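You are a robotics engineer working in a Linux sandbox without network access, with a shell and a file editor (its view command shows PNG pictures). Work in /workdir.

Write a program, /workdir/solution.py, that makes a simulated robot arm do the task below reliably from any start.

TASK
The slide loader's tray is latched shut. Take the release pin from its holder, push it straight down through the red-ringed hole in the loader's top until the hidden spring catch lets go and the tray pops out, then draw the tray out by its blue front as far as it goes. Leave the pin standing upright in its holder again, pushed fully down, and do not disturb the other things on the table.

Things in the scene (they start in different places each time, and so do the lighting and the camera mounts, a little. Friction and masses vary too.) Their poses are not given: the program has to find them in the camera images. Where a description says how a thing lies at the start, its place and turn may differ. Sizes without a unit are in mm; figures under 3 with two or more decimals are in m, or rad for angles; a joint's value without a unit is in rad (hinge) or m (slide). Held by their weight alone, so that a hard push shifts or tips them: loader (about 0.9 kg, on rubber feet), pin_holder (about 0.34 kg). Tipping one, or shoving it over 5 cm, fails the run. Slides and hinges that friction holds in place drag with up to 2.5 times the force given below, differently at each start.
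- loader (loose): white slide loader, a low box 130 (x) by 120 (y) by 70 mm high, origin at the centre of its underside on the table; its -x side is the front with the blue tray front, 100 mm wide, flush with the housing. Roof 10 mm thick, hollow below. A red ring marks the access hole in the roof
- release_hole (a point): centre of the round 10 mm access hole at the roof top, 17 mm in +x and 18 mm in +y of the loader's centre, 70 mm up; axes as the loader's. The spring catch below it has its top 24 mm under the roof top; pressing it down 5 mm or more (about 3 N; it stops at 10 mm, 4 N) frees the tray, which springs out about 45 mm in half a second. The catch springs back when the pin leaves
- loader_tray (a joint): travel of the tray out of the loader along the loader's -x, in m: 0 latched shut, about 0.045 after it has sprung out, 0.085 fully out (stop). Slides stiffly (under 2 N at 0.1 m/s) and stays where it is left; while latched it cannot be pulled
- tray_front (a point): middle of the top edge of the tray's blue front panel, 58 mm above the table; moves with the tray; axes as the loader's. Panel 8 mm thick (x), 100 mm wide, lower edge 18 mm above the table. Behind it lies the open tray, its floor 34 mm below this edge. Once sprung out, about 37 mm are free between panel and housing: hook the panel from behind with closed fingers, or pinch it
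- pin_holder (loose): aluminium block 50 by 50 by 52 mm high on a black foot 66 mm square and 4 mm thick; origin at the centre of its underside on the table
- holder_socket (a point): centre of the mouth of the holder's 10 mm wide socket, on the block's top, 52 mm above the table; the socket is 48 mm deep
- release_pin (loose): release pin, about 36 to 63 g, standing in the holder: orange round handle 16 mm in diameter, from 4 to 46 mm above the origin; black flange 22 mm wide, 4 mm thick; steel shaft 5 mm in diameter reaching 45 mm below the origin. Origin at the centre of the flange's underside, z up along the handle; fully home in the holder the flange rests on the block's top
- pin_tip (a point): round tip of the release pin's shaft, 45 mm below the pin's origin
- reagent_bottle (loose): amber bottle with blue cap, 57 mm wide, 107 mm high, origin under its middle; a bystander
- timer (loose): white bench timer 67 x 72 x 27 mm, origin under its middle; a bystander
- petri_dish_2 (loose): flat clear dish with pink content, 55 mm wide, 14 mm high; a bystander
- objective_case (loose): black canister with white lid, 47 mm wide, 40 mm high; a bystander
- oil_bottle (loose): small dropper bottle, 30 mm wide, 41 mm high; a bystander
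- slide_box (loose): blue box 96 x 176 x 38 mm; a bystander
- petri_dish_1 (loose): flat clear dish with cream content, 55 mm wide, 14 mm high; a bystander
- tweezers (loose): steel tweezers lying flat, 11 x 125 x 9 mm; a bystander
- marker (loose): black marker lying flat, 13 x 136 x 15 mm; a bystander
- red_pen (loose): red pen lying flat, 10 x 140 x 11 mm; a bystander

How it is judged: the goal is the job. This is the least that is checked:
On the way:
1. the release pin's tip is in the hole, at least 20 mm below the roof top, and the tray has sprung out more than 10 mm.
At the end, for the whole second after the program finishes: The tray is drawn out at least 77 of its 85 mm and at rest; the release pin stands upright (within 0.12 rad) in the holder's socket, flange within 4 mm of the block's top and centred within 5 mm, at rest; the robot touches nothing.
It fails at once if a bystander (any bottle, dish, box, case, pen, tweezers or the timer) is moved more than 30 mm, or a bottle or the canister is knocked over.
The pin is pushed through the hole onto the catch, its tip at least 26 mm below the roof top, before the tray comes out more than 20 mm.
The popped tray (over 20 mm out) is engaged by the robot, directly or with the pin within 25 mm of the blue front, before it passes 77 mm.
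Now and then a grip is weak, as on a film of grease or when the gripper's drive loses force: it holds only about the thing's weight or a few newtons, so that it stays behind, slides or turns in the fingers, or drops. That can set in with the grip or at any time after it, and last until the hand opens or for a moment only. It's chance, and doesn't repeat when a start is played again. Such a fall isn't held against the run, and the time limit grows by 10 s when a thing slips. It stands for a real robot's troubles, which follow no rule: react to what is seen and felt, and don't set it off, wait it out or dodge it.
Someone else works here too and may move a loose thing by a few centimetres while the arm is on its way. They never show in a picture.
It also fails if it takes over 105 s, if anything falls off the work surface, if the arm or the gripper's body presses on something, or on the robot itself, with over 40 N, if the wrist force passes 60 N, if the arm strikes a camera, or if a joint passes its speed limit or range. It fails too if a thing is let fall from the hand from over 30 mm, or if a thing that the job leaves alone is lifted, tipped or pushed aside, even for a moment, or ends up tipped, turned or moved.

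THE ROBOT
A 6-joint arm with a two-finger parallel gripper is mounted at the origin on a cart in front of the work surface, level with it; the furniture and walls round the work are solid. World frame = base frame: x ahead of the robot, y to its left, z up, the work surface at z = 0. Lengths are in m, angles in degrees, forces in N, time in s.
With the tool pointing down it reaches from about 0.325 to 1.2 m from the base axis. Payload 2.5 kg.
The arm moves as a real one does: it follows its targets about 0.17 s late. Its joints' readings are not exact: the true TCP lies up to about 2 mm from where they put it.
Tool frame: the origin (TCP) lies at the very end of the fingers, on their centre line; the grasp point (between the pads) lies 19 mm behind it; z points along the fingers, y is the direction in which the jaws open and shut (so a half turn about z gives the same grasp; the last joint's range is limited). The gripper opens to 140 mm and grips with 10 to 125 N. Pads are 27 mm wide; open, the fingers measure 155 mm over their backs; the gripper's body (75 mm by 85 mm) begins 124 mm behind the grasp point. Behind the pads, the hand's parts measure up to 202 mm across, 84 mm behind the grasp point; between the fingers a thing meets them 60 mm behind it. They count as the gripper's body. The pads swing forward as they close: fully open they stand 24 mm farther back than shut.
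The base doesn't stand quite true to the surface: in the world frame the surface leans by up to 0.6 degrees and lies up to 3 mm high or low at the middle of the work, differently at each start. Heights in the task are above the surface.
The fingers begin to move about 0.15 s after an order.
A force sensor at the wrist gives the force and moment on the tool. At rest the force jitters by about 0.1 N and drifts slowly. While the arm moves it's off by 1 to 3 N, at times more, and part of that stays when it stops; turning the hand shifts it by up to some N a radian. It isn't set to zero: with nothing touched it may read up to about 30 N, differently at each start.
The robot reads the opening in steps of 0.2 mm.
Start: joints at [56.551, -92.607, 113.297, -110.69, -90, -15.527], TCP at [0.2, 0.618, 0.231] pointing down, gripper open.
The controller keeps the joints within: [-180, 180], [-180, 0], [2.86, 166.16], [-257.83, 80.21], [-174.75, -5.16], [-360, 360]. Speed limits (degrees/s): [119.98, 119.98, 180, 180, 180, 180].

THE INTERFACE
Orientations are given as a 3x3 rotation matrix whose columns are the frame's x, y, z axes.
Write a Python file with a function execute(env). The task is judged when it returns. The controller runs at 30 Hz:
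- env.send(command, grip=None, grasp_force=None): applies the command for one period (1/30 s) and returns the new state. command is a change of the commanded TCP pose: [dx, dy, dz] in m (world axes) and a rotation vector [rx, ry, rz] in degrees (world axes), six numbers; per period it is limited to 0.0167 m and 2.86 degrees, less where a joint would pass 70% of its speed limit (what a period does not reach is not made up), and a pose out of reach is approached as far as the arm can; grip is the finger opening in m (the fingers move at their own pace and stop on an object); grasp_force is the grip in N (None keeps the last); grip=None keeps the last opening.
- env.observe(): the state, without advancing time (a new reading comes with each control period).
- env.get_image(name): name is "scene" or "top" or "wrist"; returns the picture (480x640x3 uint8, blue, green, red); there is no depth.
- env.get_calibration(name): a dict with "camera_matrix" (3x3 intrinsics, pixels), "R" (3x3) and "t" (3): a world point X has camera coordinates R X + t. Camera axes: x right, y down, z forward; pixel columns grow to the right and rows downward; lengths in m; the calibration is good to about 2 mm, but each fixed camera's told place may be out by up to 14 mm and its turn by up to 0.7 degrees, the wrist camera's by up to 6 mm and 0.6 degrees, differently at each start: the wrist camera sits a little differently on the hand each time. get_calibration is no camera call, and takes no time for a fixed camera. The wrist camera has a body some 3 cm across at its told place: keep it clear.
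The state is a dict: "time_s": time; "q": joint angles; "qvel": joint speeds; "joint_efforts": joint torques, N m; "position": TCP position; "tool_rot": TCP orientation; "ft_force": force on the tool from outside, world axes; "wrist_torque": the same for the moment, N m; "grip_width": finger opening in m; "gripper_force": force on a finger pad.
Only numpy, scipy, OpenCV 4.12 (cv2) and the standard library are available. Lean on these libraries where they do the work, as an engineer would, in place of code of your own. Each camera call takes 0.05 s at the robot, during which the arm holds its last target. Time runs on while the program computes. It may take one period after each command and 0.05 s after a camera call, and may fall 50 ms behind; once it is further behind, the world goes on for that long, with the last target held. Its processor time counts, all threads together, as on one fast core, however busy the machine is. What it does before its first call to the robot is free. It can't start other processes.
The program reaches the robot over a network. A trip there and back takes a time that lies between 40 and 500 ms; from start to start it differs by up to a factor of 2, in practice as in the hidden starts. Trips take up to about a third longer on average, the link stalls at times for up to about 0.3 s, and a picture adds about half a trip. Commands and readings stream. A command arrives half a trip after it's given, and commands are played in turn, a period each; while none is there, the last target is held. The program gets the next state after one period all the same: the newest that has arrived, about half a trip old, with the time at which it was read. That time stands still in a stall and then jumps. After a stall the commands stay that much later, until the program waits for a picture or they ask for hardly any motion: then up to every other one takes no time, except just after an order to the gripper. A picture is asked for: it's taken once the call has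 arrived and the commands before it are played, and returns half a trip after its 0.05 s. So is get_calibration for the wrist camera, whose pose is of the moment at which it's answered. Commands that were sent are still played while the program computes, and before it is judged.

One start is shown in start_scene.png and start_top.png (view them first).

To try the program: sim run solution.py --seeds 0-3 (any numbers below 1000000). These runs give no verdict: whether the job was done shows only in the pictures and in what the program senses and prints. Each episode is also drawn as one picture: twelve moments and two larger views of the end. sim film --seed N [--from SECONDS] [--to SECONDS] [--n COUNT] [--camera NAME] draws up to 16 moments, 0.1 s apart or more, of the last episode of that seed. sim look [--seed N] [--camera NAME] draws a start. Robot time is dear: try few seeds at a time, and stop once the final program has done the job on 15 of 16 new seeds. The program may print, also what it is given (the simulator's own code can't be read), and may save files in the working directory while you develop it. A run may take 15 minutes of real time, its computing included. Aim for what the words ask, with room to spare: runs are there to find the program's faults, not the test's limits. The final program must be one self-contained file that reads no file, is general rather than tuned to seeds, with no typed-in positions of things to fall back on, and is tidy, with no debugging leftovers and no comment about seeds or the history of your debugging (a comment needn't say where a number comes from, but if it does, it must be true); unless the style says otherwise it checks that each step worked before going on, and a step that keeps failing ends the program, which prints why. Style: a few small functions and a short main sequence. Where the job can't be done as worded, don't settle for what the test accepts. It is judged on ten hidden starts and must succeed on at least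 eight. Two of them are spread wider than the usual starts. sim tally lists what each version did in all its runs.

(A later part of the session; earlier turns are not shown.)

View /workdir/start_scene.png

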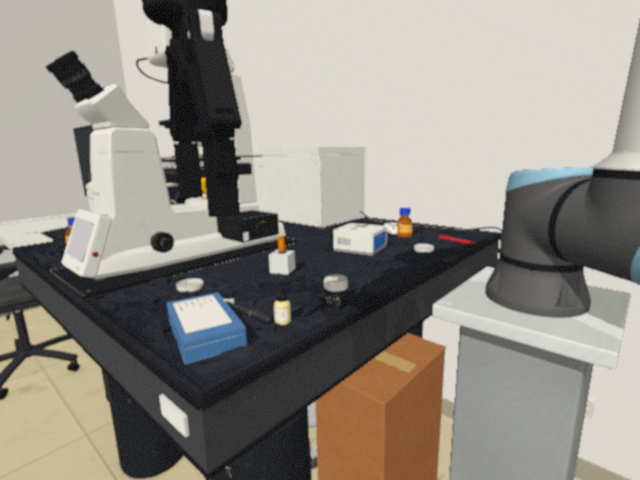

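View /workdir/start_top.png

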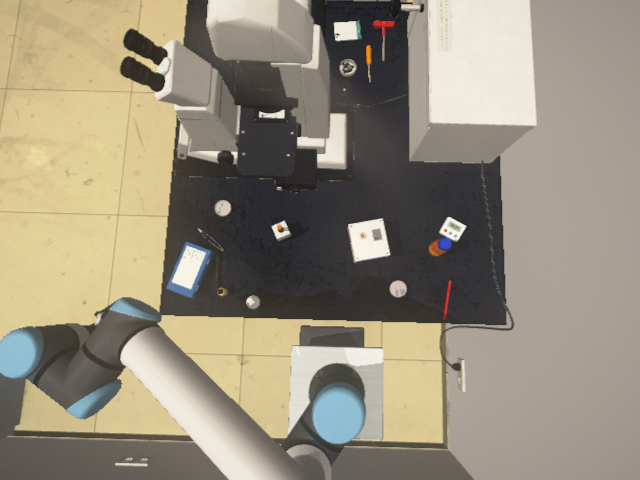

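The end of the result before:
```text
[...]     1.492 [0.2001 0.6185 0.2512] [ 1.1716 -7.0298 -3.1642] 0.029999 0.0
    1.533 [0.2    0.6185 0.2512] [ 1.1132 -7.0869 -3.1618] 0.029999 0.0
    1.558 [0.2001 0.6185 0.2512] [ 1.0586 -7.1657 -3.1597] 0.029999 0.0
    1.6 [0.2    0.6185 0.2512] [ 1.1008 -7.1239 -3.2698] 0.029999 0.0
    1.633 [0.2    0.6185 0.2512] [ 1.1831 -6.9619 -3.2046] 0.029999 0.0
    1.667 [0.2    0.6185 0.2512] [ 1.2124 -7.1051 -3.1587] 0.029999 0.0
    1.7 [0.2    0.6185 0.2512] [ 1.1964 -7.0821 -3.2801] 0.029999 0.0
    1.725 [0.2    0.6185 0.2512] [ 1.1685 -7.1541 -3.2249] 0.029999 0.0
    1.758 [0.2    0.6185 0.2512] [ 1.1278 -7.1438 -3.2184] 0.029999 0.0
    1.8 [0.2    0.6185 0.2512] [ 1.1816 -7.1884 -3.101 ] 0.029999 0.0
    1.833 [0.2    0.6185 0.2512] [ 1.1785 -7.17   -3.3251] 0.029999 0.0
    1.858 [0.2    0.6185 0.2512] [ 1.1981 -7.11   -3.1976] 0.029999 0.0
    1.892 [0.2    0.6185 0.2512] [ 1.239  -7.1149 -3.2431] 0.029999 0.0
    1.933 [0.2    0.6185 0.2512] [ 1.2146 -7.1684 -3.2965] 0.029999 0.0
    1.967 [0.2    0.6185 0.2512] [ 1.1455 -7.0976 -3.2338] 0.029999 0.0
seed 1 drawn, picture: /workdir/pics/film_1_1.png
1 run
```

```bash
cd /workdir; cat > e1.py <<'E'
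import numpy as np, cv2, pickle, time
from scipy.spatial.transform import Rotation as Rot
np.set_printoptions(precision=4,suppress=True)
def down(yaw,tilt=0):
    return (Rot.from_euler('z',yaw,degrees=True)*Rot.from_euler('x',180,degrees=True)*Rot.from_euler('y',tilt,degrees=True)).as_matrix()
def execute(env):
    s=env.observe(); st={'p':np.array(s['position']),'R':np.array(s['tool_rot'])}
    log=[]
    def move(p,R,grip=None,v=.3,f=None,tr=False):
        d=np.array(p)-st['p']; r=Rot.from_matrix(R@st['R'].T).as_rotvec(degrees=True)
        n=int(30*max(1.6*np.linalg.norm(d)/v,1.6*np.linalg.norm(r)/80,.4))
        u=np.diff((1-np.cos(np.linspace(0,np.pi,n+1)))/2)
        for k in list(u)+[0]*15:
            s=env.send([*(d*k),*(r*k)],grip=grip,grasp_force=f)
            if tr: print(round(s['time_s'],2),s['position'],s['ft_force'],round(s['grip_width'],4),round(s['gripper_force'],1))
        st['p']=np.array(p);st['R']=R
    def snap(name='wrist'):
        im=env.get_image(name); s=env.observe(); c=env.get_calibration(name)
        log.append((name,im,s,c)); print(len(log)-1,s['time_s'],s['position']-st['p'],s['q'])
    snap('top')
    c=log[0][3]
    def back(u,z):
        d=c['R'].T@np.linalg.inv(c['camera_matrix'])@[*u,1];C=-c['R'].T@c['t'];return C+d*(z-C[2])/d[2]
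    L=back((328,237),.07);H=back((435,229),.052);print(L,H)
    move([.4,.25,.22],down(130),.05)
    move(L+[0,0,.08],down(180),.05);snap()
    move(L+[0,0,.08],down(90),.05);snap()
    move(L+[0,0,.08],down(180,20),.05);snap()
    move(L+[0,0,.08],down(180,-20),.05);snap()
    move(L+[0,0,.08],down(260),.05);snap()
    move(L+[0,0,.03],down(180),.016);snap()
    move(L+[0,0,.1],down(180),.05)
    move(H+[0,0,.11],down(180),.05);snap()
    move(H+[0,0,.06],down(180),.05);snap();snap('top');snap('scene')
    pickle.dump(log,open('d/e1.pkl','wb'))
E
sim run e1.py --seeds 1; python3 -c "
import cv2,numpy as np,pickle
l=pickle.load(open('d/e1.pkl','rb'));ims=[x[1] for x in l[1:]]
cv2.imwrite('m.png',np.vstack([np.hstack(ims[0:3]),np.hstack(ims[3:6]),np.hstack(ims[6:9])]))
for n,im,s,c in l:
  if n=='wrist':
    R=s['tool_rot'];C=-c['R'].T@c['t'];print((R.T@(C-s['position'])).round(5),(R.T@c['R'].T).round(4).ravel())
"
```

View /workdir/m.png

```text
seed 1: ran (23.07 s)
  peaks (forces smoothed over 0.04 s; joint_speed as a share of its limit): {'wrist_N': 1.84, 'joint_speed': 0.51}
  printed:
    0 0.15 [ 0. -0.  0.] [  56.5499  -92.6067  113.297  -110.6902  -90.0003  -15.5237]
    [0.5019 0.0524 0.07  ] [ 0.5257 -0.3187  0.052 ]
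    1 4.8083 [ 0. -0.  0.] [ -14.2114 -104.396   131.9712 -117.5758  -90.0007 -194.2062]
    2 7.375 [-0. -0. -0.] [ -14.2097 -104.3968  131.9732 -117.5762  -90.0019 -104.2138]
    3 9.9917 [-0. -0.  0.] [ -11.3114  -91.5108  119.1345  -97.9828  -93.8468 -190.6431]
    4 11.5833 [ 0. -0.  0.] [ -19.199  -116.0996  145.6713 -138.5356  -83.5453 -198.1179]
    5 14.0 [ 0. -0.  0.] [ -14.2097 -104.3955  131.9699 -117.577   -89.9994 -274.2074]
    6 16.3917 [ 0. -0.  0.] [ -14.2096 -101.0716  135.4179 -124.3501  -90.0013 -194.2132]
    7 20.05 [-0.  0.  0.] [ -47.6661  -93.1013  121.3987 -118.2966  -89.9977 -227.6658]
    8 21.25 [-0. -0.  0.] [ -47.6658  -90.2068  124.4818 -124.2725  -89.9998 -227.6666]
    9 21.5333 [-0. -0. -0.] [ -47.6656  -90.2078  124.4844 -124.2751  -90.0022 -227.6651]
    10 21.725 [ 0. -0.  0.] [ -47.6657  -90.2073  124.4825 -124.2749  -89.9983 -227.6649]
seed 1 drawn, picture: /workdir/pics/film_2_1.png
1 run
[ 0.07495  0.00605 -0.22376] [-7.000e-04 -9.744e-01 -2.246e-01  1.000e+00 -8.000e-04  1.000e-04
 -2.000e-04 -2.246e-01  9.744e-01]
[ 0.07494  0.00605 -0.22377] [-8.000e-04 -9.745e-01 -2.246e-01  1.000e+00 -9.000e-04  1.000e-04
 -2.000e-04 -2.246e-01  9.745e-01]
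[ 0.07492  0.00603 -0.22376] [-8.000e-04 -9.744e-01 -2.246e-01  1.000e+00 -8.000e-04  1.000e-04
 -2.000e-04 -2.246e-01  9.744e-01]
[ 0.07496  0.00605 -0.22375] [-8.000e-04 -9.744e-01 -2.246e-01  1.000e+00 -8.000e-04  1.000e-04
 -3.000e-04 -2.246e-01  9.744e-01]
[ 0.07494  0.00606 -0.22374] [-8.000e-04 -9.744e-01 -2.246e-01  1.000e+00 -8.000e-04  1.000e-04
 -3.000e-04 -2.246e-01  9.744e-01]
[ 0.07495  0.00604 -0.22375] [-8.000e-04 -9.745e-01 -2.246e-01  1.000e+00 -9.000e-04  1.000e-04
 -3.000e-04 -2.246e-01  9.745e-01]
[ 0.07492  0.00604 -0.22377] [-8.000e-04 -9.745e-01 -2.246e-01  1.000e+00 -8.000e-04  0.000e+00
 -2.000e-04 -2.246e-01  9.745e-01]
[ 0.07494  0.00605 -0.22377] [-8.000e-04 -9.744e-01 -2.246e-01  1.000e+00 -8.000e-04  0.000e+00
 -2.000e-04 -2.246e-01  9.744e-01]
```

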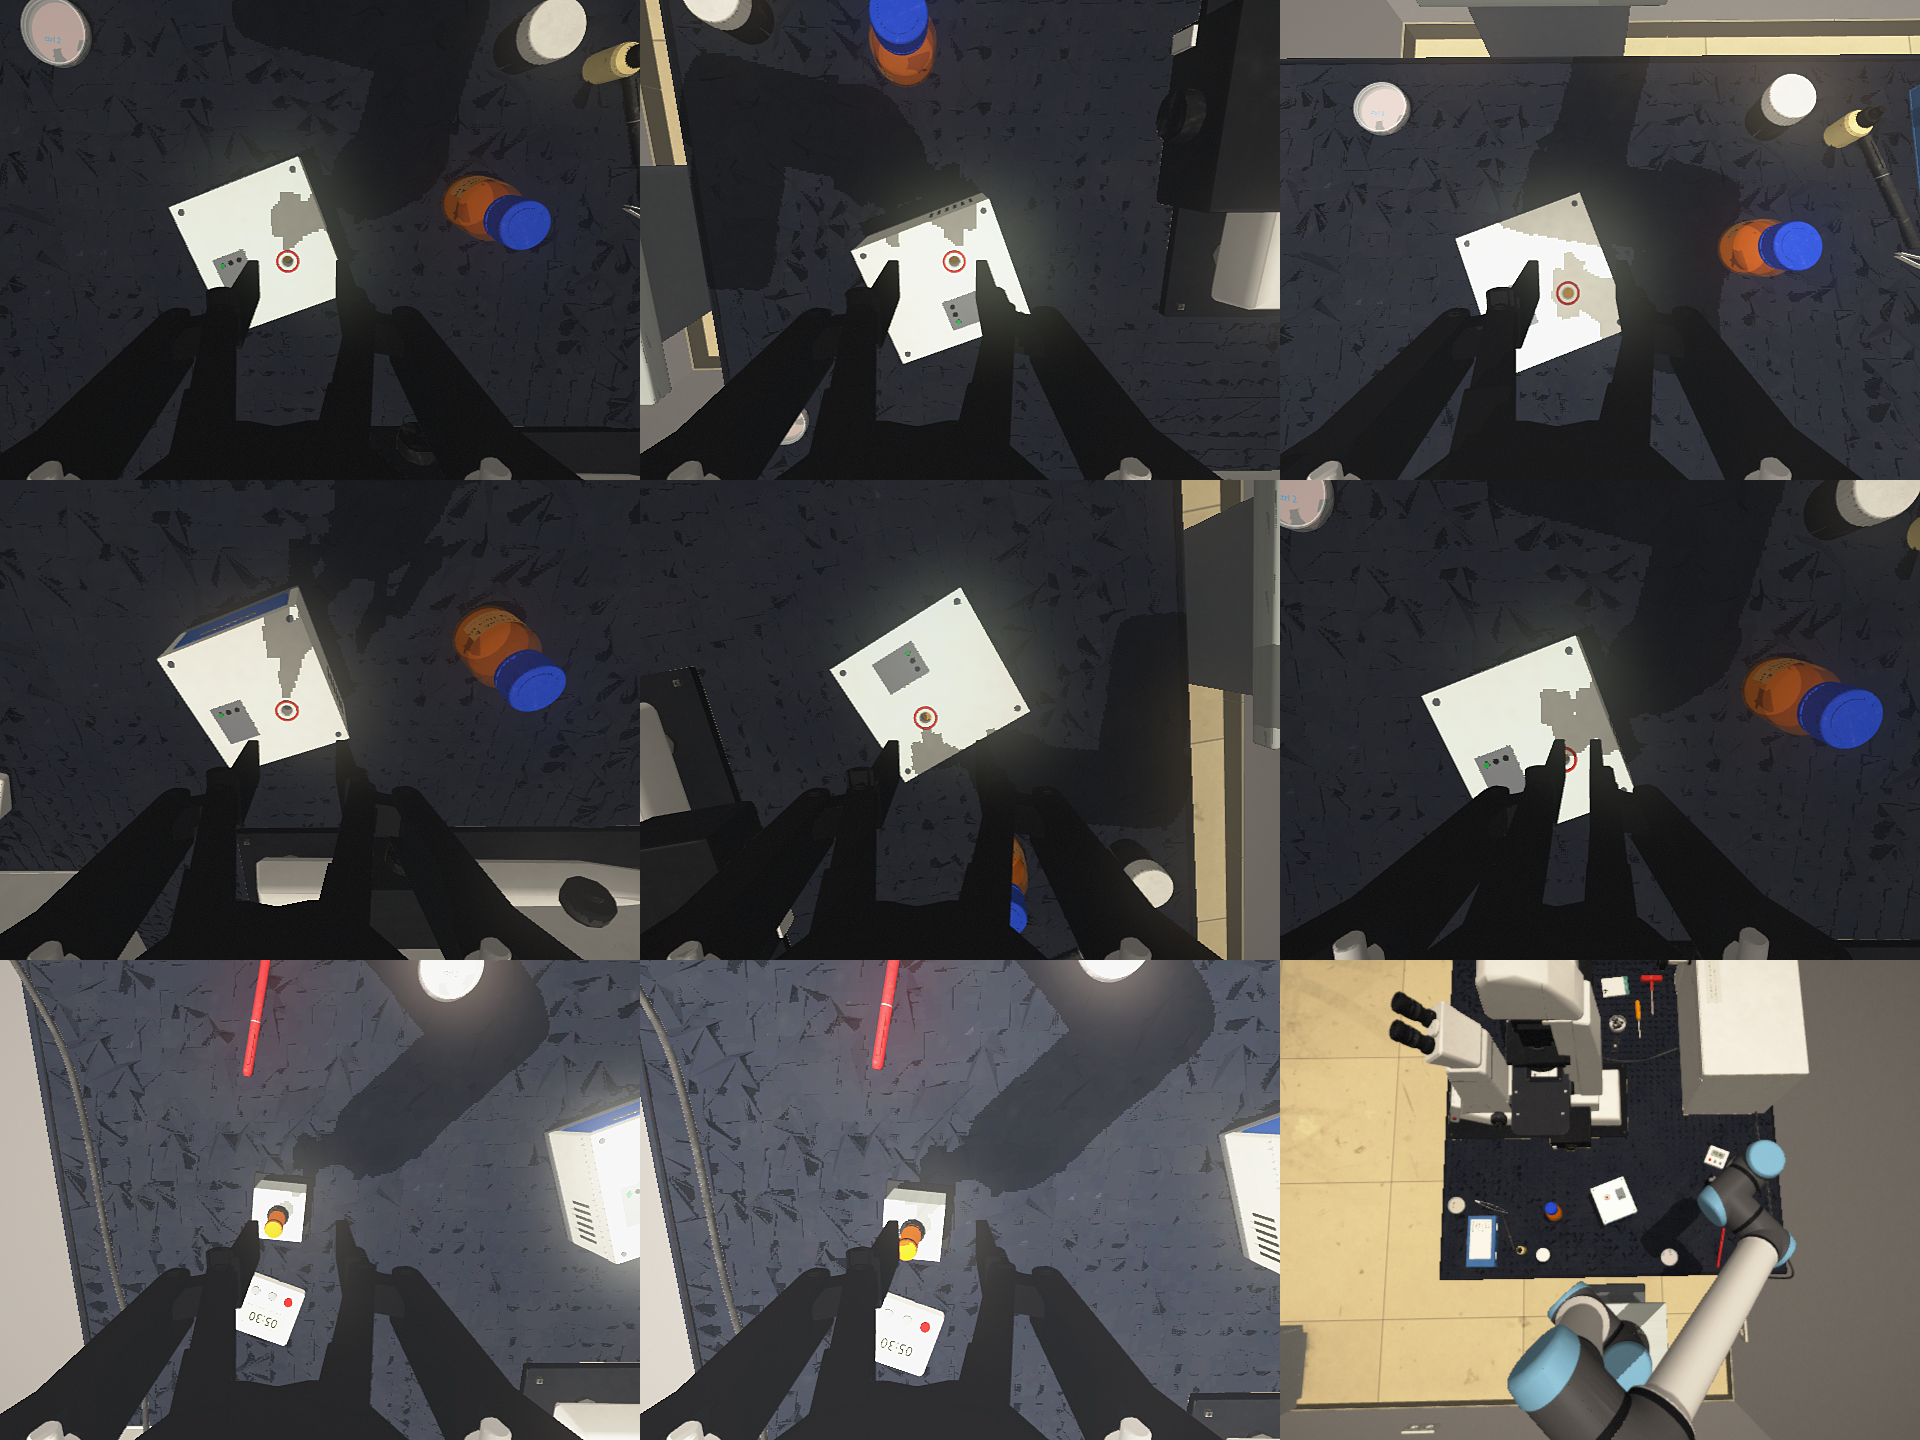

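```bash
cd /workdir; python3 -c "
import cv2,numpy as np,pickle
l=pickle.load(open('d/e1.pkl','rb'))
def cr(i,x,y,r): return cv2.resize(l[i][1][y-r:y+r,x-r:x+r],(600,600),interpolation=cv2.INTER_NEAREST)
cv2.imwrite('m.png',np.vstack([np.hstack([cr(1,287,260,30),cr(3,287,292,30),cr(4,260,200,100)]),np.hstack([cr(7,278,255,50),cr(8,275,270,50),cr(0,385,230,75)])]))
print(l[8][1][250:305:3,269]); print(l[7][1][235:285:3,276]);print(l[0][1][224:234,437]); print(l[1][1][260,272:303])
"
```

View /workdir/m.png

```text
[[247 247 247]
 [247 247 247]
 [248 248 248]
 [139 152 152]
 [118 118 120]
 [ 75  82  99]
 [ 66 141 236]
 [ 66 140 235]
 [ 63 139 235]
 [ 61 143 246]
 [ 60 139 247]
 [ 70 218 248]
 [ 76 246 247]
 [ 70 245 247]
 [ 68 245 247]
 [ 58 244 247]
 [ 52 249 250]
 [113  92  85]
 [ 71  67  68]]
[[247 247 247]
 [247 247 247]
 [247 247 247]
 [255 255 255]
 [ 98 102 105]
 [ 74  72  74]
 [ 66 124 215]
 [ 66 123 215]
 [ 65 112 185]
 [ 66 160 255]
 [ 76 237 247]
 [ 72 235 247]
 [ 67 233 247]
 [ 65 232 247]
 [149 241 248]
 [ 75  65  65]
 [ 98  92  92]]
[[177 198 205]
 [ 91 114 149]
 [ 21  65 126]
 [  6  50 107]
 [  0  51 113]
 [  0  54 118]
 [ 13  29  61]
 [163 181 184]
 [205 225 228]
 [211 228 231]]
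[[227 236 232]
 [227 237 232]
 [233 243 233]
 [230 243 230]
 [ 56  67 211]
 [ 38  48 213]
 [147 162 181]
 [247 255 239]
 [231 241 235]
 [198 221 221]
 [145 159 163]
 [ 87  98 102]
 [ 51  88 115]
 [ 57  93 118]
 [ 58  94 117]
 [ 60  97 123]
 [ 58  97 124]
 [ 61  95 118]
 [ 68  81  86]
 [ 63  69  67]
 [ 92  95  93]
 [168 183 184]
 [231 241 239]
 [240 247 236]
 [235 246 227]
 [ 38  48 184]
 [ 43  53 217]
 [144 158 191]
 [242 251 237]
 [228 238 232]
 [225 236 232]]
```

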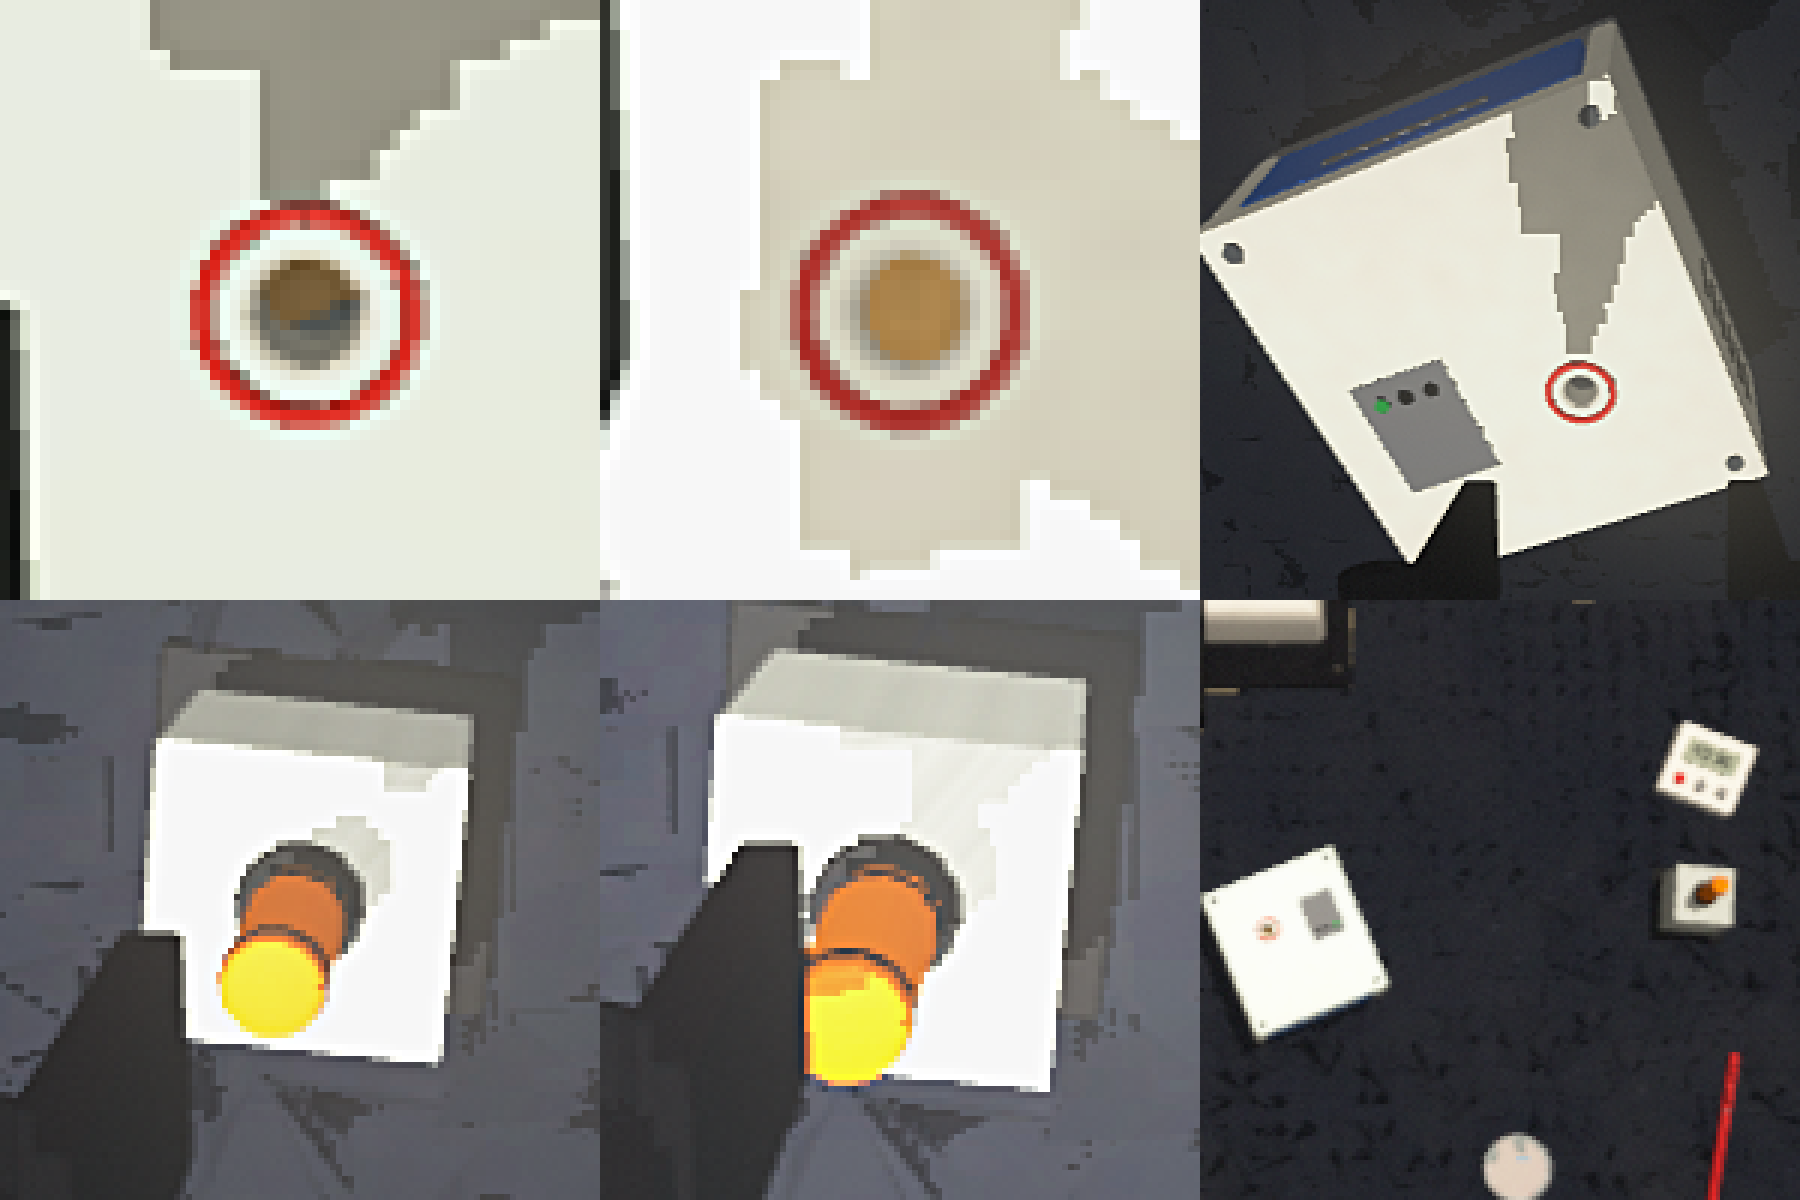

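```bash
cd /workdir; for s in $(seq 7 24); do sim look --seed $s --camera top >/dev/null; done; python3 -c "
import cv2,numpy as np
ims=[cv2.imread(f'pics/look_{i}.png')[130:340,140:540] for i in range(8,26)]+[np.zeros((210,400,3),np.uint8)]*2
cv2.imwrite('m.png',np.vstack([np.hstack(ims[i:i+4]) for i in range(0,20,4)]))"
cat > t1.py <<'E'
import cv2,numpy as np,pickle
from scipy.optimize import least_squares
from scipy.spatial.transform import Rotation as Rot
np.set_printoptions(precision=3,suppress=True)
l=pickle.load(open('d/e1.pkl','rb'))
obs=[]
for n,im,s,c in l[1:6]:
    f=im.astype(float);red=(f[...,2]-np.maximum(f[...,0],f[...,1]))/(f[...,2]+10)
    m=((red>.35)&(f[...,1]<1.5*f[...,0]+10)).astype(np.uint8)
    cs,_=cv2.findContours(m,cv2.RETR_EXTERNAL,cv2.CHAIN_APPROX_NONE)
    k=max(cs,key=cv2.contourArea); x,y,w,h=cv2.boundingRect(k)
    ys,xs=np.nonzero(m[y:y+h,x:x+w]); e=cv2.fitEllipse(np.c_[xs+x,ys+y].astype(np.float32));print(e,cv2.fitEllipse(k))
    obs.append((np.array(e[0]),c))
def res(x,O):
    r=[]
    for u,c in O:
        X=Rot.from_rotvec(x[6:9]).apply(c['R']@x[:3]+c['t'])+x[3:6];p=c['camera_matrix']@X;r+=list((p[:2]/p[2]-u)/.25)
    return np.r_[r,x[3:6]/.0035,x[6:]/.006]
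for idx in [range(5),[0,1,2,3],[1,2,3,4],[1,3,4],[0,1,4]]:
    O=[obs[i] for i in idx]
    r=least_squares(res,np.r_[.5,.05,.07,np.zeros(6)],args=(O,),x_scale=.001)
    print(r.x*1000,r.fun[:-6]*.25,np.sqrt(np.diag(np.linalg.inv(r.jac.T@r.jac)))[:3]*1000)
E
python3 t1.py
```

View /workdir/m.png

```text
((287.2088317871094, 261.02117919921875), (20.607879638671875, 21.221529006958008), 97.36903381347656) ((287.15826416015625, 261.0186767578125), (21.719131469726562, 22.05006980895996), 99.06794738769531)
((281.5585632324219, 50.24323272705078), (21.82076644897461, 45.61183166503906), 9.116352081298828) ((281.13165283203125, 49.70555877685547), (22.922420501708984, 53.44581604003906), 6.364725589752197)
((287.3703918457031, 292.7503967285156), (21.44823455810547, 21.806137084960938), 173.51922607421875) ((287.2926330566406, 292.74456787109375), (22.151935577392578, 22.980548858642578), 172.71426391601562)
((286.4281311035156, 230.48941040039062), (18.51887321472168, 21.986196517944336), 93.82913208007812) ((286.4358825683594, 230.4964141845703), (19.461181640625, 22.92976188659668), 94.45417022705078)
((284.9566955566406, 237.46441650390625), (20.974584579467773, 21.62420082092285), 107.34564208984375) ((284.9549865722656, 237.4636993408203), (21.993913650512695, 22.566757202148438), 118.12590789794922)
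[ 501.982   52.451  149.935 -204.701  -18.334 -116.078  197.829 1098.613
  309.961] [ 20.834  -7.898  -1.59    3.267  -5.182   0.975  -0.09    1.366 -19.238
   2.347] [0.    0.001 0.001]
[572.666 125.283 103.532 -66.549 -48.954 -39.027  48.169 -63.014  -6.209] [-0.069  1.67   0.001  0.196 -0.177 -0.858  0.545 -0.818] [1.188 1.312 0.948]
[ 501.972   52.428  149.952 -199.085   -6.923 -126.611  162.945 1038.148
  156.667] [  2.097   1.353  11.301  -1.628  -1.499  -1.05  -16.978   1.749] [0. 0. 0.]
[ 486.708   76.713  253.791   37.339  -58.47   -12.377    7.526 -157.011
  606.04 ] [-5.977  1.051  8.724  6.632 -1.96  -7.616] [0.256 0.386 1.635]
[ 501.942   52.39   373.031   -3.144  -69.29   -29.013  116.452 1196.802
  280.493] [ 0.456  0.179 -0.302  0.02   0.173 -0.201] [0.    0.    0.137]
```

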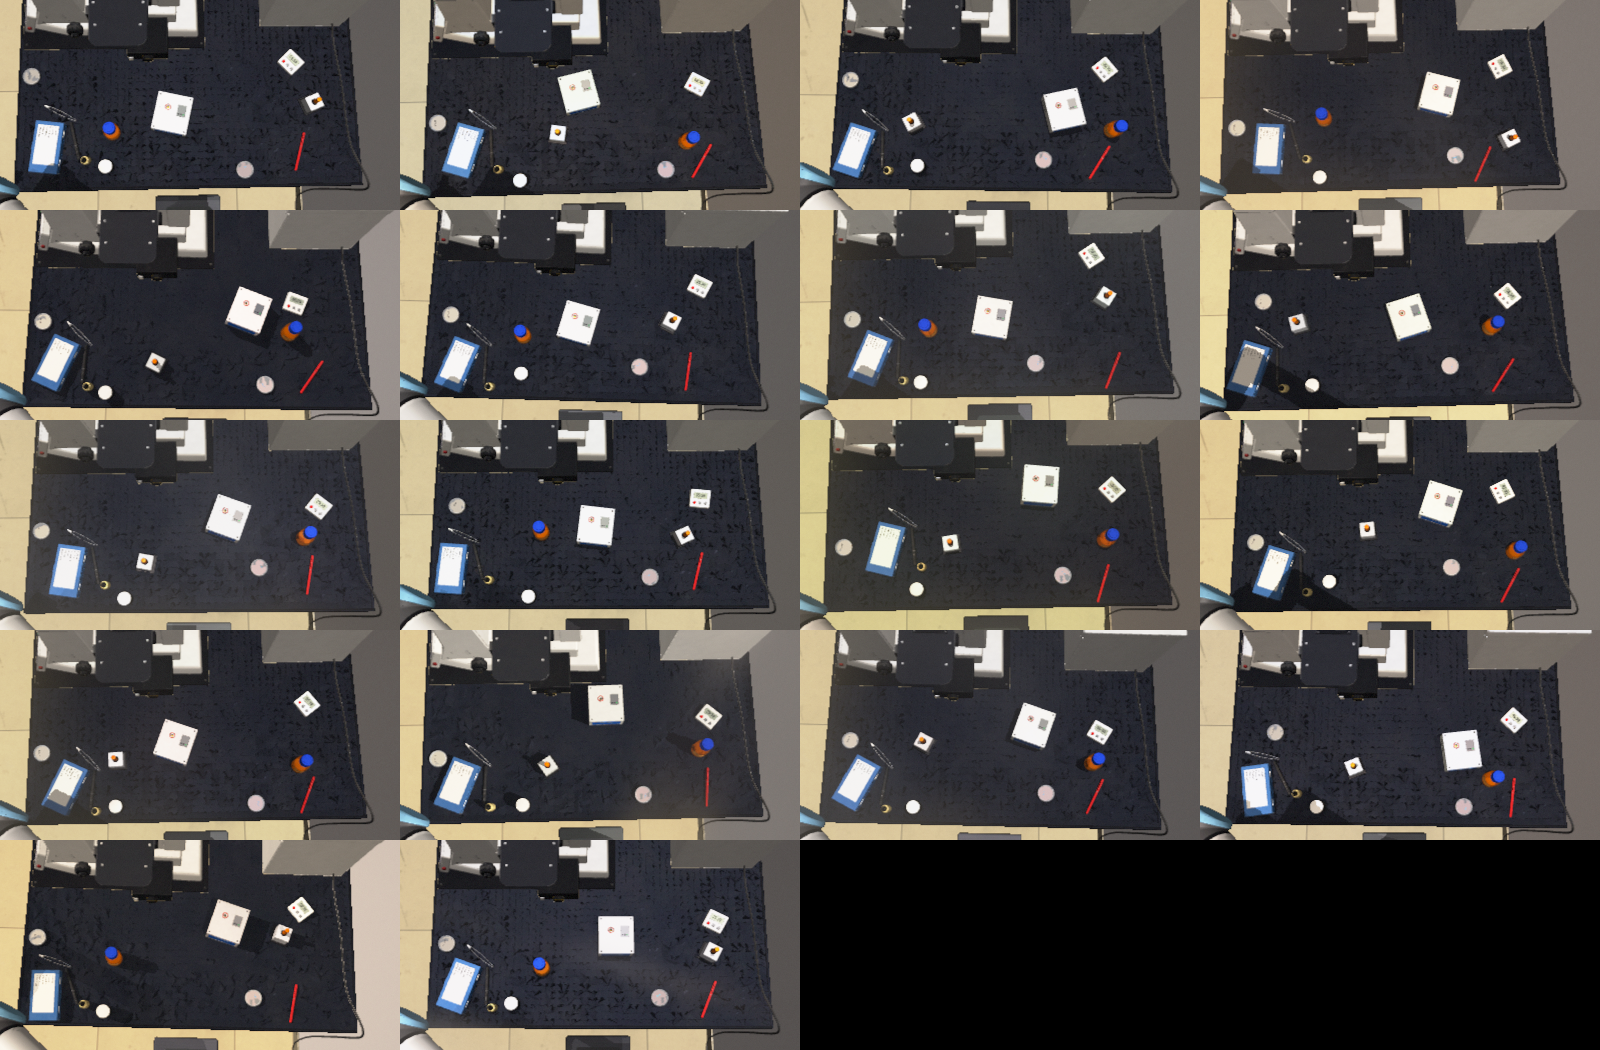

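```bash
cd /workdir; cat > solution.py <<'E'
"""Unlatch the slide loader with its release pin, put the pin back and draw the tray out."""
from collections import namedtuple

import cv2
import numpy as np
from scipy import ndimage
from scipy.optimize import least_squares
from scipy.spatial.transform import Rotation

RATE = 30
UP = np.array([0.0, 0.0, 1.0])
WORK_AREA = ((0.28, 0.80), (-0.55, 0.55))
TRAVEL_Z = 0.125
ROOF_Z, HOLDER_Z, PANEL_Z = 0.070, 0.052, 0.058
ROOF_X, ROOF_Y = (-0.082, 0.048), (-0.078, 0.042)
RING_DIAMETER = 0.019
HANDLE_RADIUS, HANDLE_SPAN, SHAFT = 0.008, (0.004, 0.046), 0.045
Pin = namedtuple("Pin", "origin axis")


class Failure(Exception):
    """A step did not work."""


def unit(v):
    return np.asarray(v, float) / np.linalg.norm(v)


def heading(yaw):
    return np.array([np.cos(yaw), np.sin(yaw), 0.0])


def pointing_down(yaw, pitch=0.0, roll=0.0):
    return Rotation.from_euler("ZXYX", [yaw, np.pi, pitch, roll]).as_matrix()


class View:
    def __init__(self, image, matrix, axes, centre):
        self.image, self.matrix, self.axes, self.centre = image, matrix, axes, centre

    def project(self, points):
        pixels = (points - self.centre) @ self.axes @ self.matrix.T
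        return pixels[..., :2] / pixels[..., 2:]

    def at_height(self, pixel, z):
        ray = self.axes @ np.linalg.solve(self.matrix, [*pixel, 1.0])
        return self.centre + ray * (z - self.centre[2]) / ray[2]

    def scale(self, point):
        return self.matrix[0, 0] / ((point - self.centre) @ self.axes[:, 2])

    def sample(self, points, layer=None):
        pixels = self.project(points).astype(np.float32)
        return cv2.remap(self.image if layer is None else layer, pixels, None, cv2.INTER_LINEAR)


class Robot:
    def __init__(self, env):
        self.env = env
        told = env.get_calibration("wrist")
        self.state = env.observe()
        self.position, self.rot = self.measured()
        self.opening, self.force = None, 40
        self.matrix = np.array(told["camera_matrix"])
        self.camera_axes = self.rot.T @ told["R"].T
        self.camera_centre = self.rot.T @ (-told["R"].T @ told["t"] - self.position)

    def measured(self):
        return np.array(self.state["position"]), np.array(self.state["tool_rot"])

    def step(self, shift=(0, 0, 0), turn=(0, 0, 0)):
        self.state = self.env.send([*shift, *np.degrees(turn)], grip=self.opening, grasp_force=self.force)
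        self.position = self.position + shift
        self.rot = Rotation.from_rotvec(turn).as_matrix() @ self.rot

    def glide(self, position, rot=None, speed=0.35):
        shift = position - self.position
        turn = np.zeros(3) if rot is None else Rotation.from_matrix(rot @ self.rot.T).as_rotvec()
        distance = np.linalg.norm(shift)
        seconds = max(1.57 * distance / speed, 1.57 * np.linalg.norm(turn) / 1.3, 1.8 * distance ** 0.5, 0.1)
        for share in np.diff(-np.cos(np.linspace(0, np.pi, int(seconds * RATE) + 2)) / 2):
            self.step(shift * share, turn * share)

    def settle(self):
        for _ in range(45):
            self.step()
            if np.linalg.norm(self.measured()[0] - self.position) < 4e-4 and np.abs(self.state["qvel"]).max() < 0.4:
                return True
        return False

    def move(self, position, rot=None, speed=0.35):
        self.glide(position, rot, speed)
        self.settle()

    def wait(self, seconds):
        for _ in range(int(seconds * RATE)):
            self.step()

    def creep(self, direction, distance, limit, lead=0.003):
        rest, start = np.array(self.state["ft_force"]), self.position
        sent = 0.0
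        for _ in range(15 * RATE):
            done = (self.measured()[0] - start) @ direction
            if (rest - self.state["ft_force"]) @ direction > limit:
                self.glide(start + direction * done)
                return done
            if done > distance - 3e-4:
                return distance
            advance = np.clip(min(done + lead, distance) - sent, 0, lead / 6)
            sent += advance
            self.step(direction * advance)
        return done

    def grip(self, opening):
        self.opening = opening
        widths = []
        for _ in range(3 * RATE):
            self.step()
            widths.append(self.state["grip_width"])
            arrived = abs(widths[-1] - opening) < 0.001 or self.state["gripper_force"] > 2
            if arrived and len(widths) > 5 and np.ptp(widths[-5:]) < 3e-4:
                break
        return widths[-1]

    def look(self):
        image = self.env.get_image("wrist")
        self.state = self.env.observe()
        position, rot = self.measured()
        return View(image, self.matrix, rot @ self.camera_axes, position + rot @ self.camera_centre)

    def look_from_top(self):
        told = self.env.get_calibration("top")
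        return View(self.env.get_image("top"), told["camera_matrix"], told["R"].T, -told["R"].T @ told["t"])


def orange(image):
    hsv = cv2.cvtColor(image, cv2.COLOR_BGR2HSV)
    return cv2.inRange(hsv, (7, 125, 80), (33, 255, 255))


def table_map(view, z, cell=0.002):
    xs, ys = (np.arange(*span, cell) for span in WORK_AREA)
    points = np.stack(np.meshgrid(xs, ys, [z], indexing="ij"), -1)[:, :, 0]
    return points, view.sample(points)


def spot_loader(view):
    points, colours = table_map(view, ROOF_Z)
    white = ndimage.binary_fill_holes(colours.min(2) > 95).astype(np.uint8)
    white = cv2.morphologyEx(white, cv2.MORPH_OPEN, cv2.getStructuringElement(cv2.MORPH_ELLIPSE, (41, 41)))
    count, _, stats, centres = cv2.connectedComponentsWithStats(white)
    misfit = np.abs(stats[1:, cv2.CC_STAT_AREA] / 3650 - 1)
    column, row = centres[1 + misfit.argmin()].round().astype(int)
    return points[row, column]


def spot_pin(view):
    points, colours = table_map(view, HOLDER_Z + 0.025)
    count, _, stats, centres = cv2.connectedComponentsWithStats(cv2.dilate(orange(colours), np.ones((3, 3))))
    white = cv2.blur((colours.min(2) > 95).astype(np.float32), (25, 25))
    best = []
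    for area, (column, row) in zip(stats[1:, 4], centres[1:].round().astype(int)):
        if 30 < area < 350:
            best.append((white[row, column] * min(area, 90), area, tuple(points[row, column])))
    print(sorted(best)[::-1])
    return np.array(max(best)[2])


def ring_pixel(view, near):
    blue, green, red = cv2.split(view.image.astype(np.float32))
    mask = ((red - np.maximum(blue, green) > 0.3 * (red + 10)) & (green < 1.5 * blue + 15)).astype(np.uint8)
    contours, tree = cv2.findContours(mask, cv2.RETR_CCOMP, cv2.CHAIN_APPROX_NONE)
    size = RING_DIAMETER * view.scale(near)
    for i, inner in enumerate(contours):
        if tree[0, i, 3] >= 0 and len(inner) > 20:
            fits = [cv2.fitEllipse(c) for c in (inner, contours[tree[0, i, 3]])]
            centre = np.mean([f[0] for f in fits], 0)
            if (all(0.6 * size < d < 1.25 * size for f in fits for d in f[1])
                    and np.linalg.norm(view.at_height(centre, near[2]) - near) < 0.1):
                return centre
    raise Failure("the red ring is not in view")


def loader_yaw(view, hole):
    along = np.linspace(0.05, 0.95, 20)
    def outline(margin):
        (x0, x1), (y0, y1) = np.array([ROOF_X, ROOF_Y]) + [-margin, margin]
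        corners = np.array([x0 + 1j * y0, x1 + 1j * y0, x1 + 1j * y1, x0 + 1j * y1])
        return (corners[:, None] + (np.roll(corners, -1) - corners)[:, None] * along).ravel()
    yaws = np.radians(np.arange(-180, 180, 0.5))
    def brightness(margin):
        turned = np.exp(1j * yaws)[:, None] * outline(margin)
        return view.sample(hole + np.stack([turned.real, turned.imag, 0 * turned.real], -1)).min(2).mean(1)
    return yaws[np.argmax(sum(brightness(-m) - brightness(m) for m in (0.0007, 0.0015, 0.003)))]


def calibrate(robot, hole):
    robot.opening = 0.11
    shots = []
    for yaw, roll in ((110, 0), (160, 20), (200, -20), (250, 0)):
        rot = pointing_down(np.radians(yaw), roll=np.radians(roll))
        robot.move(hole - 0.075 * rot[:, 2], rot)
        view = robot.look()
        pixel = ring_pixel(view, hole)
        hole = view.at_height(pixel, ROOF_Z)
        shots.append((view, pixel))

    def misfit(x):
        turn = Rotation.from_rotvec(x[6:]).as_matrix()
        errors = [View(None, v.matrix, v.axes @ turn, v.centre + v.axes @ x[3:6]).project(x[:3]) - p for v, p in shots]
        return np.r_[np.ravel(errors) / 0.25, (x[2] - ROOF_Z) / 0.003, x[3:6] / 0.0035, x[6:] / 0.006]
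    fit = least_squares(misfit, np.r_[hole, np.zeros(6)], x_scale=0.001)
    print("calib", fit.x * 1000, fit.fun[:8] * .25, np.sqrt(np.diag(np.linalg.inv(fit.jac.T@fit.jac)))[:3]*1000)
    robot.camera_centre = robot.camera_centre + robot.camera_axes @ fit.x[3:6]
    robot.camera_axes = robot.camera_axes @ Rotation.from_rotvec(fit.x[6:]).as_matrix()
    return fit.x[:3]


ANGLES = np.linspace(0, 2 * np.pi, 24, endpoint=False)
COMPASS = np.c_[np.cos(ANGLES), np.sin(ANGLES)]


def handle_extent(view, near, reach=0.07):
    mask = orange(view.image)
    count, labels, stats, centres = cv2.connectedComponentsWithStats(cv2.dilate(mask, np.ones((5, 5))))
    scale = view.scale(near)
    areas = stats[:, 4] / scale ** 2
    gaps = np.linalg.norm(centres - view.project(near), axis=1) / scale
    fits = np.flatnonzero((areas > 1.8e-4) & (areas < 1.4e-3) & (gaps < reach))
    if not len(fits):
        raise Failure("the pin is not in view")
    rows, columns = np.nonzero((labels == fits[gaps[fits].argmin()]) & (mask > 0))
    return (np.c_[columns, rows] @ COMPASS.T).max(0) + 0.3


def model_extent(view, pin):
    across = unit(np.cross(pin.axis, [0.6, 0.1, 0.8]))
    rim = HANDLE_RADIUS * COMPASS @ np.array([across, np.cross(pin.axis, across)])
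    points = np.vstack([pin.origin + h * pin.axis + rim for h in HANDLE_SPAN])
    return (view.project(points) @ COMPASS.T).max(0)


def locate_pin(robot, near, yaw):
    shots = []
    for turn in (0.9, 0):
        rot = pointing_down(yaw + turn)
        robot.move(near + (0.06 if turn else 0.04) * UP, rot)
        view = robot.look()
        extent = handle_extent(view, near)
        near = view.at_height(2 * (extent @ COMPASS) / len(COMPASS), near[2])
        shots.append((view, extent))
    make = lambda x: Pin(x[:3], Rotation.from_rotvec([*x[3:], 0]).apply(UP))
    fit = least_squares(lambda x: np.concatenate([model_extent(v, make(x)) - e for v, e in shots]),
                        np.r_[near - 0.025 * UP, 0, 0], x_scale=[.001] * 3 + [.03] * 2, loss="soft_l1")
    print("pin", fit.x, fit.fun.std(), np.abs(fit.fun).max())
    make = lambda x: Pin(x, UP)
    fit = least_squares(lambda x: np.concatenate([model_extent(v, make(x)) - e for v, e in shots]),
                        fit.x[:3], x_scale=.001, loss="soft_l1")
    print("pin upright", fit.x, fit.fun.std(), fit.fun.round(1))
    return make(fit.x)


def execute(env):
    robot = Robot(env)
    top = robot.look_from_top()
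    loader, handle = spot_loader(top), spot_pin(top)
    print(loader, handle)
    hole = calibrate(robot, loader)
    yaw = loader_yaw(robot.look(), hole)
    print(hole, np.degrees(yaw), robot.state["time_s"])
    robot.opening = 0.07
    robot.glide(robot.position + 0.0 * UP)
    pin = locate_pin(robot, handle, np.pi)
    robot.opening = 0.045
    robot.move(pin.origin + 0.008 * UP, speed=0.1)
    robot.look()
    print("width", robot.grip(0), robot.state["gripper_force"], robot.state["time_s"])
    robot.look()
    rest = robot.position
    robot.move(robot.position + 0.115 * UP, speed=0.15)
    robot.look()
    rot = pointing_down(yaw + np.pi)
    robot.move(hole + (0.053 + 0.05) * UP, rot)
    robot.move(hole + (0.053 + 0.015) * UP - 0.022 * rot[:, 0])
    view = robot.look()
    hole = view.at_height(ring_pixel(view, hole), hole[2])
    print(hole, robot.state["time_s"])
    robot.move(hole + 0.057 * UP)
    robot.look()
    print(robot.creep(-UP, 0.04, 8), robot.state["time_s"])
    robot.wait(0.5)
    robot.look()
    robot.move(hole + 0.103 * UP, speed=0.1)
    robot.look()
    robot.move(rest + 0.115 * UP, pointing_down(np.pi))
    robot.move(rest + 0.06 * UP + [0.025, 0, 0])
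    robot.look()
    robot.move(rest + 0.05 * UP)
    robot.look()
    print(robot.creep(-UP, 0.056, 8, 0.005), robot.state["time_s"])
    robot.grip(0.05)
    robot.move(rest + 0.08 * UP)
    robot.look()
    robot.opening = 0
    robot.move(hole + 0.05 * UP - 0.1 * heading(yaw), pointing_down(yaw + np.pi / 2))
    robot.look()
    robot.move(hole + 0.01 * UP - 0.1 * heading(yaw), pointing_down(yaw + np.pi))
    robot.look()
    env.get_image("scene")
E
cat > hook.py <<'E'

# ---- dev hooks
import pickle, hashlib, traceback
np.set_printoptions(precision=4, suppress=True, linewidth=200)
_execute = execute
_views = []; _log = []
_look = Robot.look
def _l(self, *a, **k):
    v = _look(self, *a, **k); _views.append((self.state['time_s'], dict(v.__dict__), self.measured())); return v
Robot.look = _l
_top = Robot.look_from_top
def _t(self):
    v = _top(self); _views.append((self.state['time_s'], dict(v.__dict__), self.measured())); return v
Robot.look_from_top = _t
_step = Robot.step
def _s(self, *a, **k):
    _step(self, *a, **k); s = self.state
    _log.append([s['time_s'], *s['position'], *self.position, *s['ft_force'], s['grip_width'], s['gripper_force'], *s['q']])
Robot.step = _s
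def execute(env):
    try: _execute(env)
    except Exception: print(traceback.format_exc())
    name = hashlib.md5(_views[0][1]['centre'].round(3).tobytes()).hexdigest()[:4]
    pickle.dump((_views, np.array(_log)), open(f'd/{name}.pkl', 'wb')); print('dump', name)
E
cat > show.py <<'E'
import sys,pickle,cv2,numpy as np
V,L=pickle.load(open(f'd/{sys.argv[1]}.pkl','rb'))
r=int(sys.argv[2]) if len(sys.argv)>2 else 120
idx=eval(sys.argv[3]) if len(sys.argv)>3 else range(len(V))
ims=[]
for i in idx:
    t,v,_=V[i]; im=v['image'][max(250-r,0):250+r,max(305-r,0):305+r]; im=cv2.resize(im,(380,380),interpolation=cv2.INTER_CUBIC)
    cv2.putText(im,f'{i} {t:.1f}',(3,18),0,.6,(0,255,0),2); ims.append(im)
while len(ims)%5: ims.append(ims[0]*0)
cv2.imwrite('m.png',np.vstack([np.hstack(ims[i:i+5]) for i in range(0,len(ims),5)]))
E
cat solution.py hook.py > dev.py; sim run dev.py --seeds 2
```

```text
seed 2: ran (1.71 s)
  peaks (forces smoothed over 0.04 s; joint_speed as a share of its limit): {'wrist_N': 0.03, 'joint_speed': 0.0}
  printed:
    [(np.float32(60.192), np.int32(144), (np.float64(0.5100000000000002), np.float64(-0.2519999999999998), np.float64(0.077)))]
    [ 0.59  -0.108  0.07 ] [ 0.51  -0.252  0.077]
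    Traceback (most recent call last):
      File "/workdir/dev.py", line 330, in execute
        try: _execute(env)
             ~~~~~~~~^^^^^
      File "/workdir/dev.py", line 268, in execute
        hole = calibrate(robot, loader)
      File "/workdir/dev.py", line 201, in calibrate
        rot = pointing_down(np.radians(yaw), roll=np.radians(roll))
      File "/workdir/dev.py", line 34, in pointing_down
        return Rotation.from_euler("ZXYX", [yaw, np.pi, pitch, roll]).as_matrix()
               ~~~~~~~~~~~~~~~~~~~^^^^^^^^^^^^^^^^^^^^^^^^^^^^^^^^^^^
      File "scipy/spatial/transform/_rotation.pyx", line 1413, in scipy.spatial.transform._rotation.Rotation.from_euler
    ValueError: Expected axis specification to be a non-empty string of upto 3 characters, got ZXYX
    
    dump bce9
1 run
```

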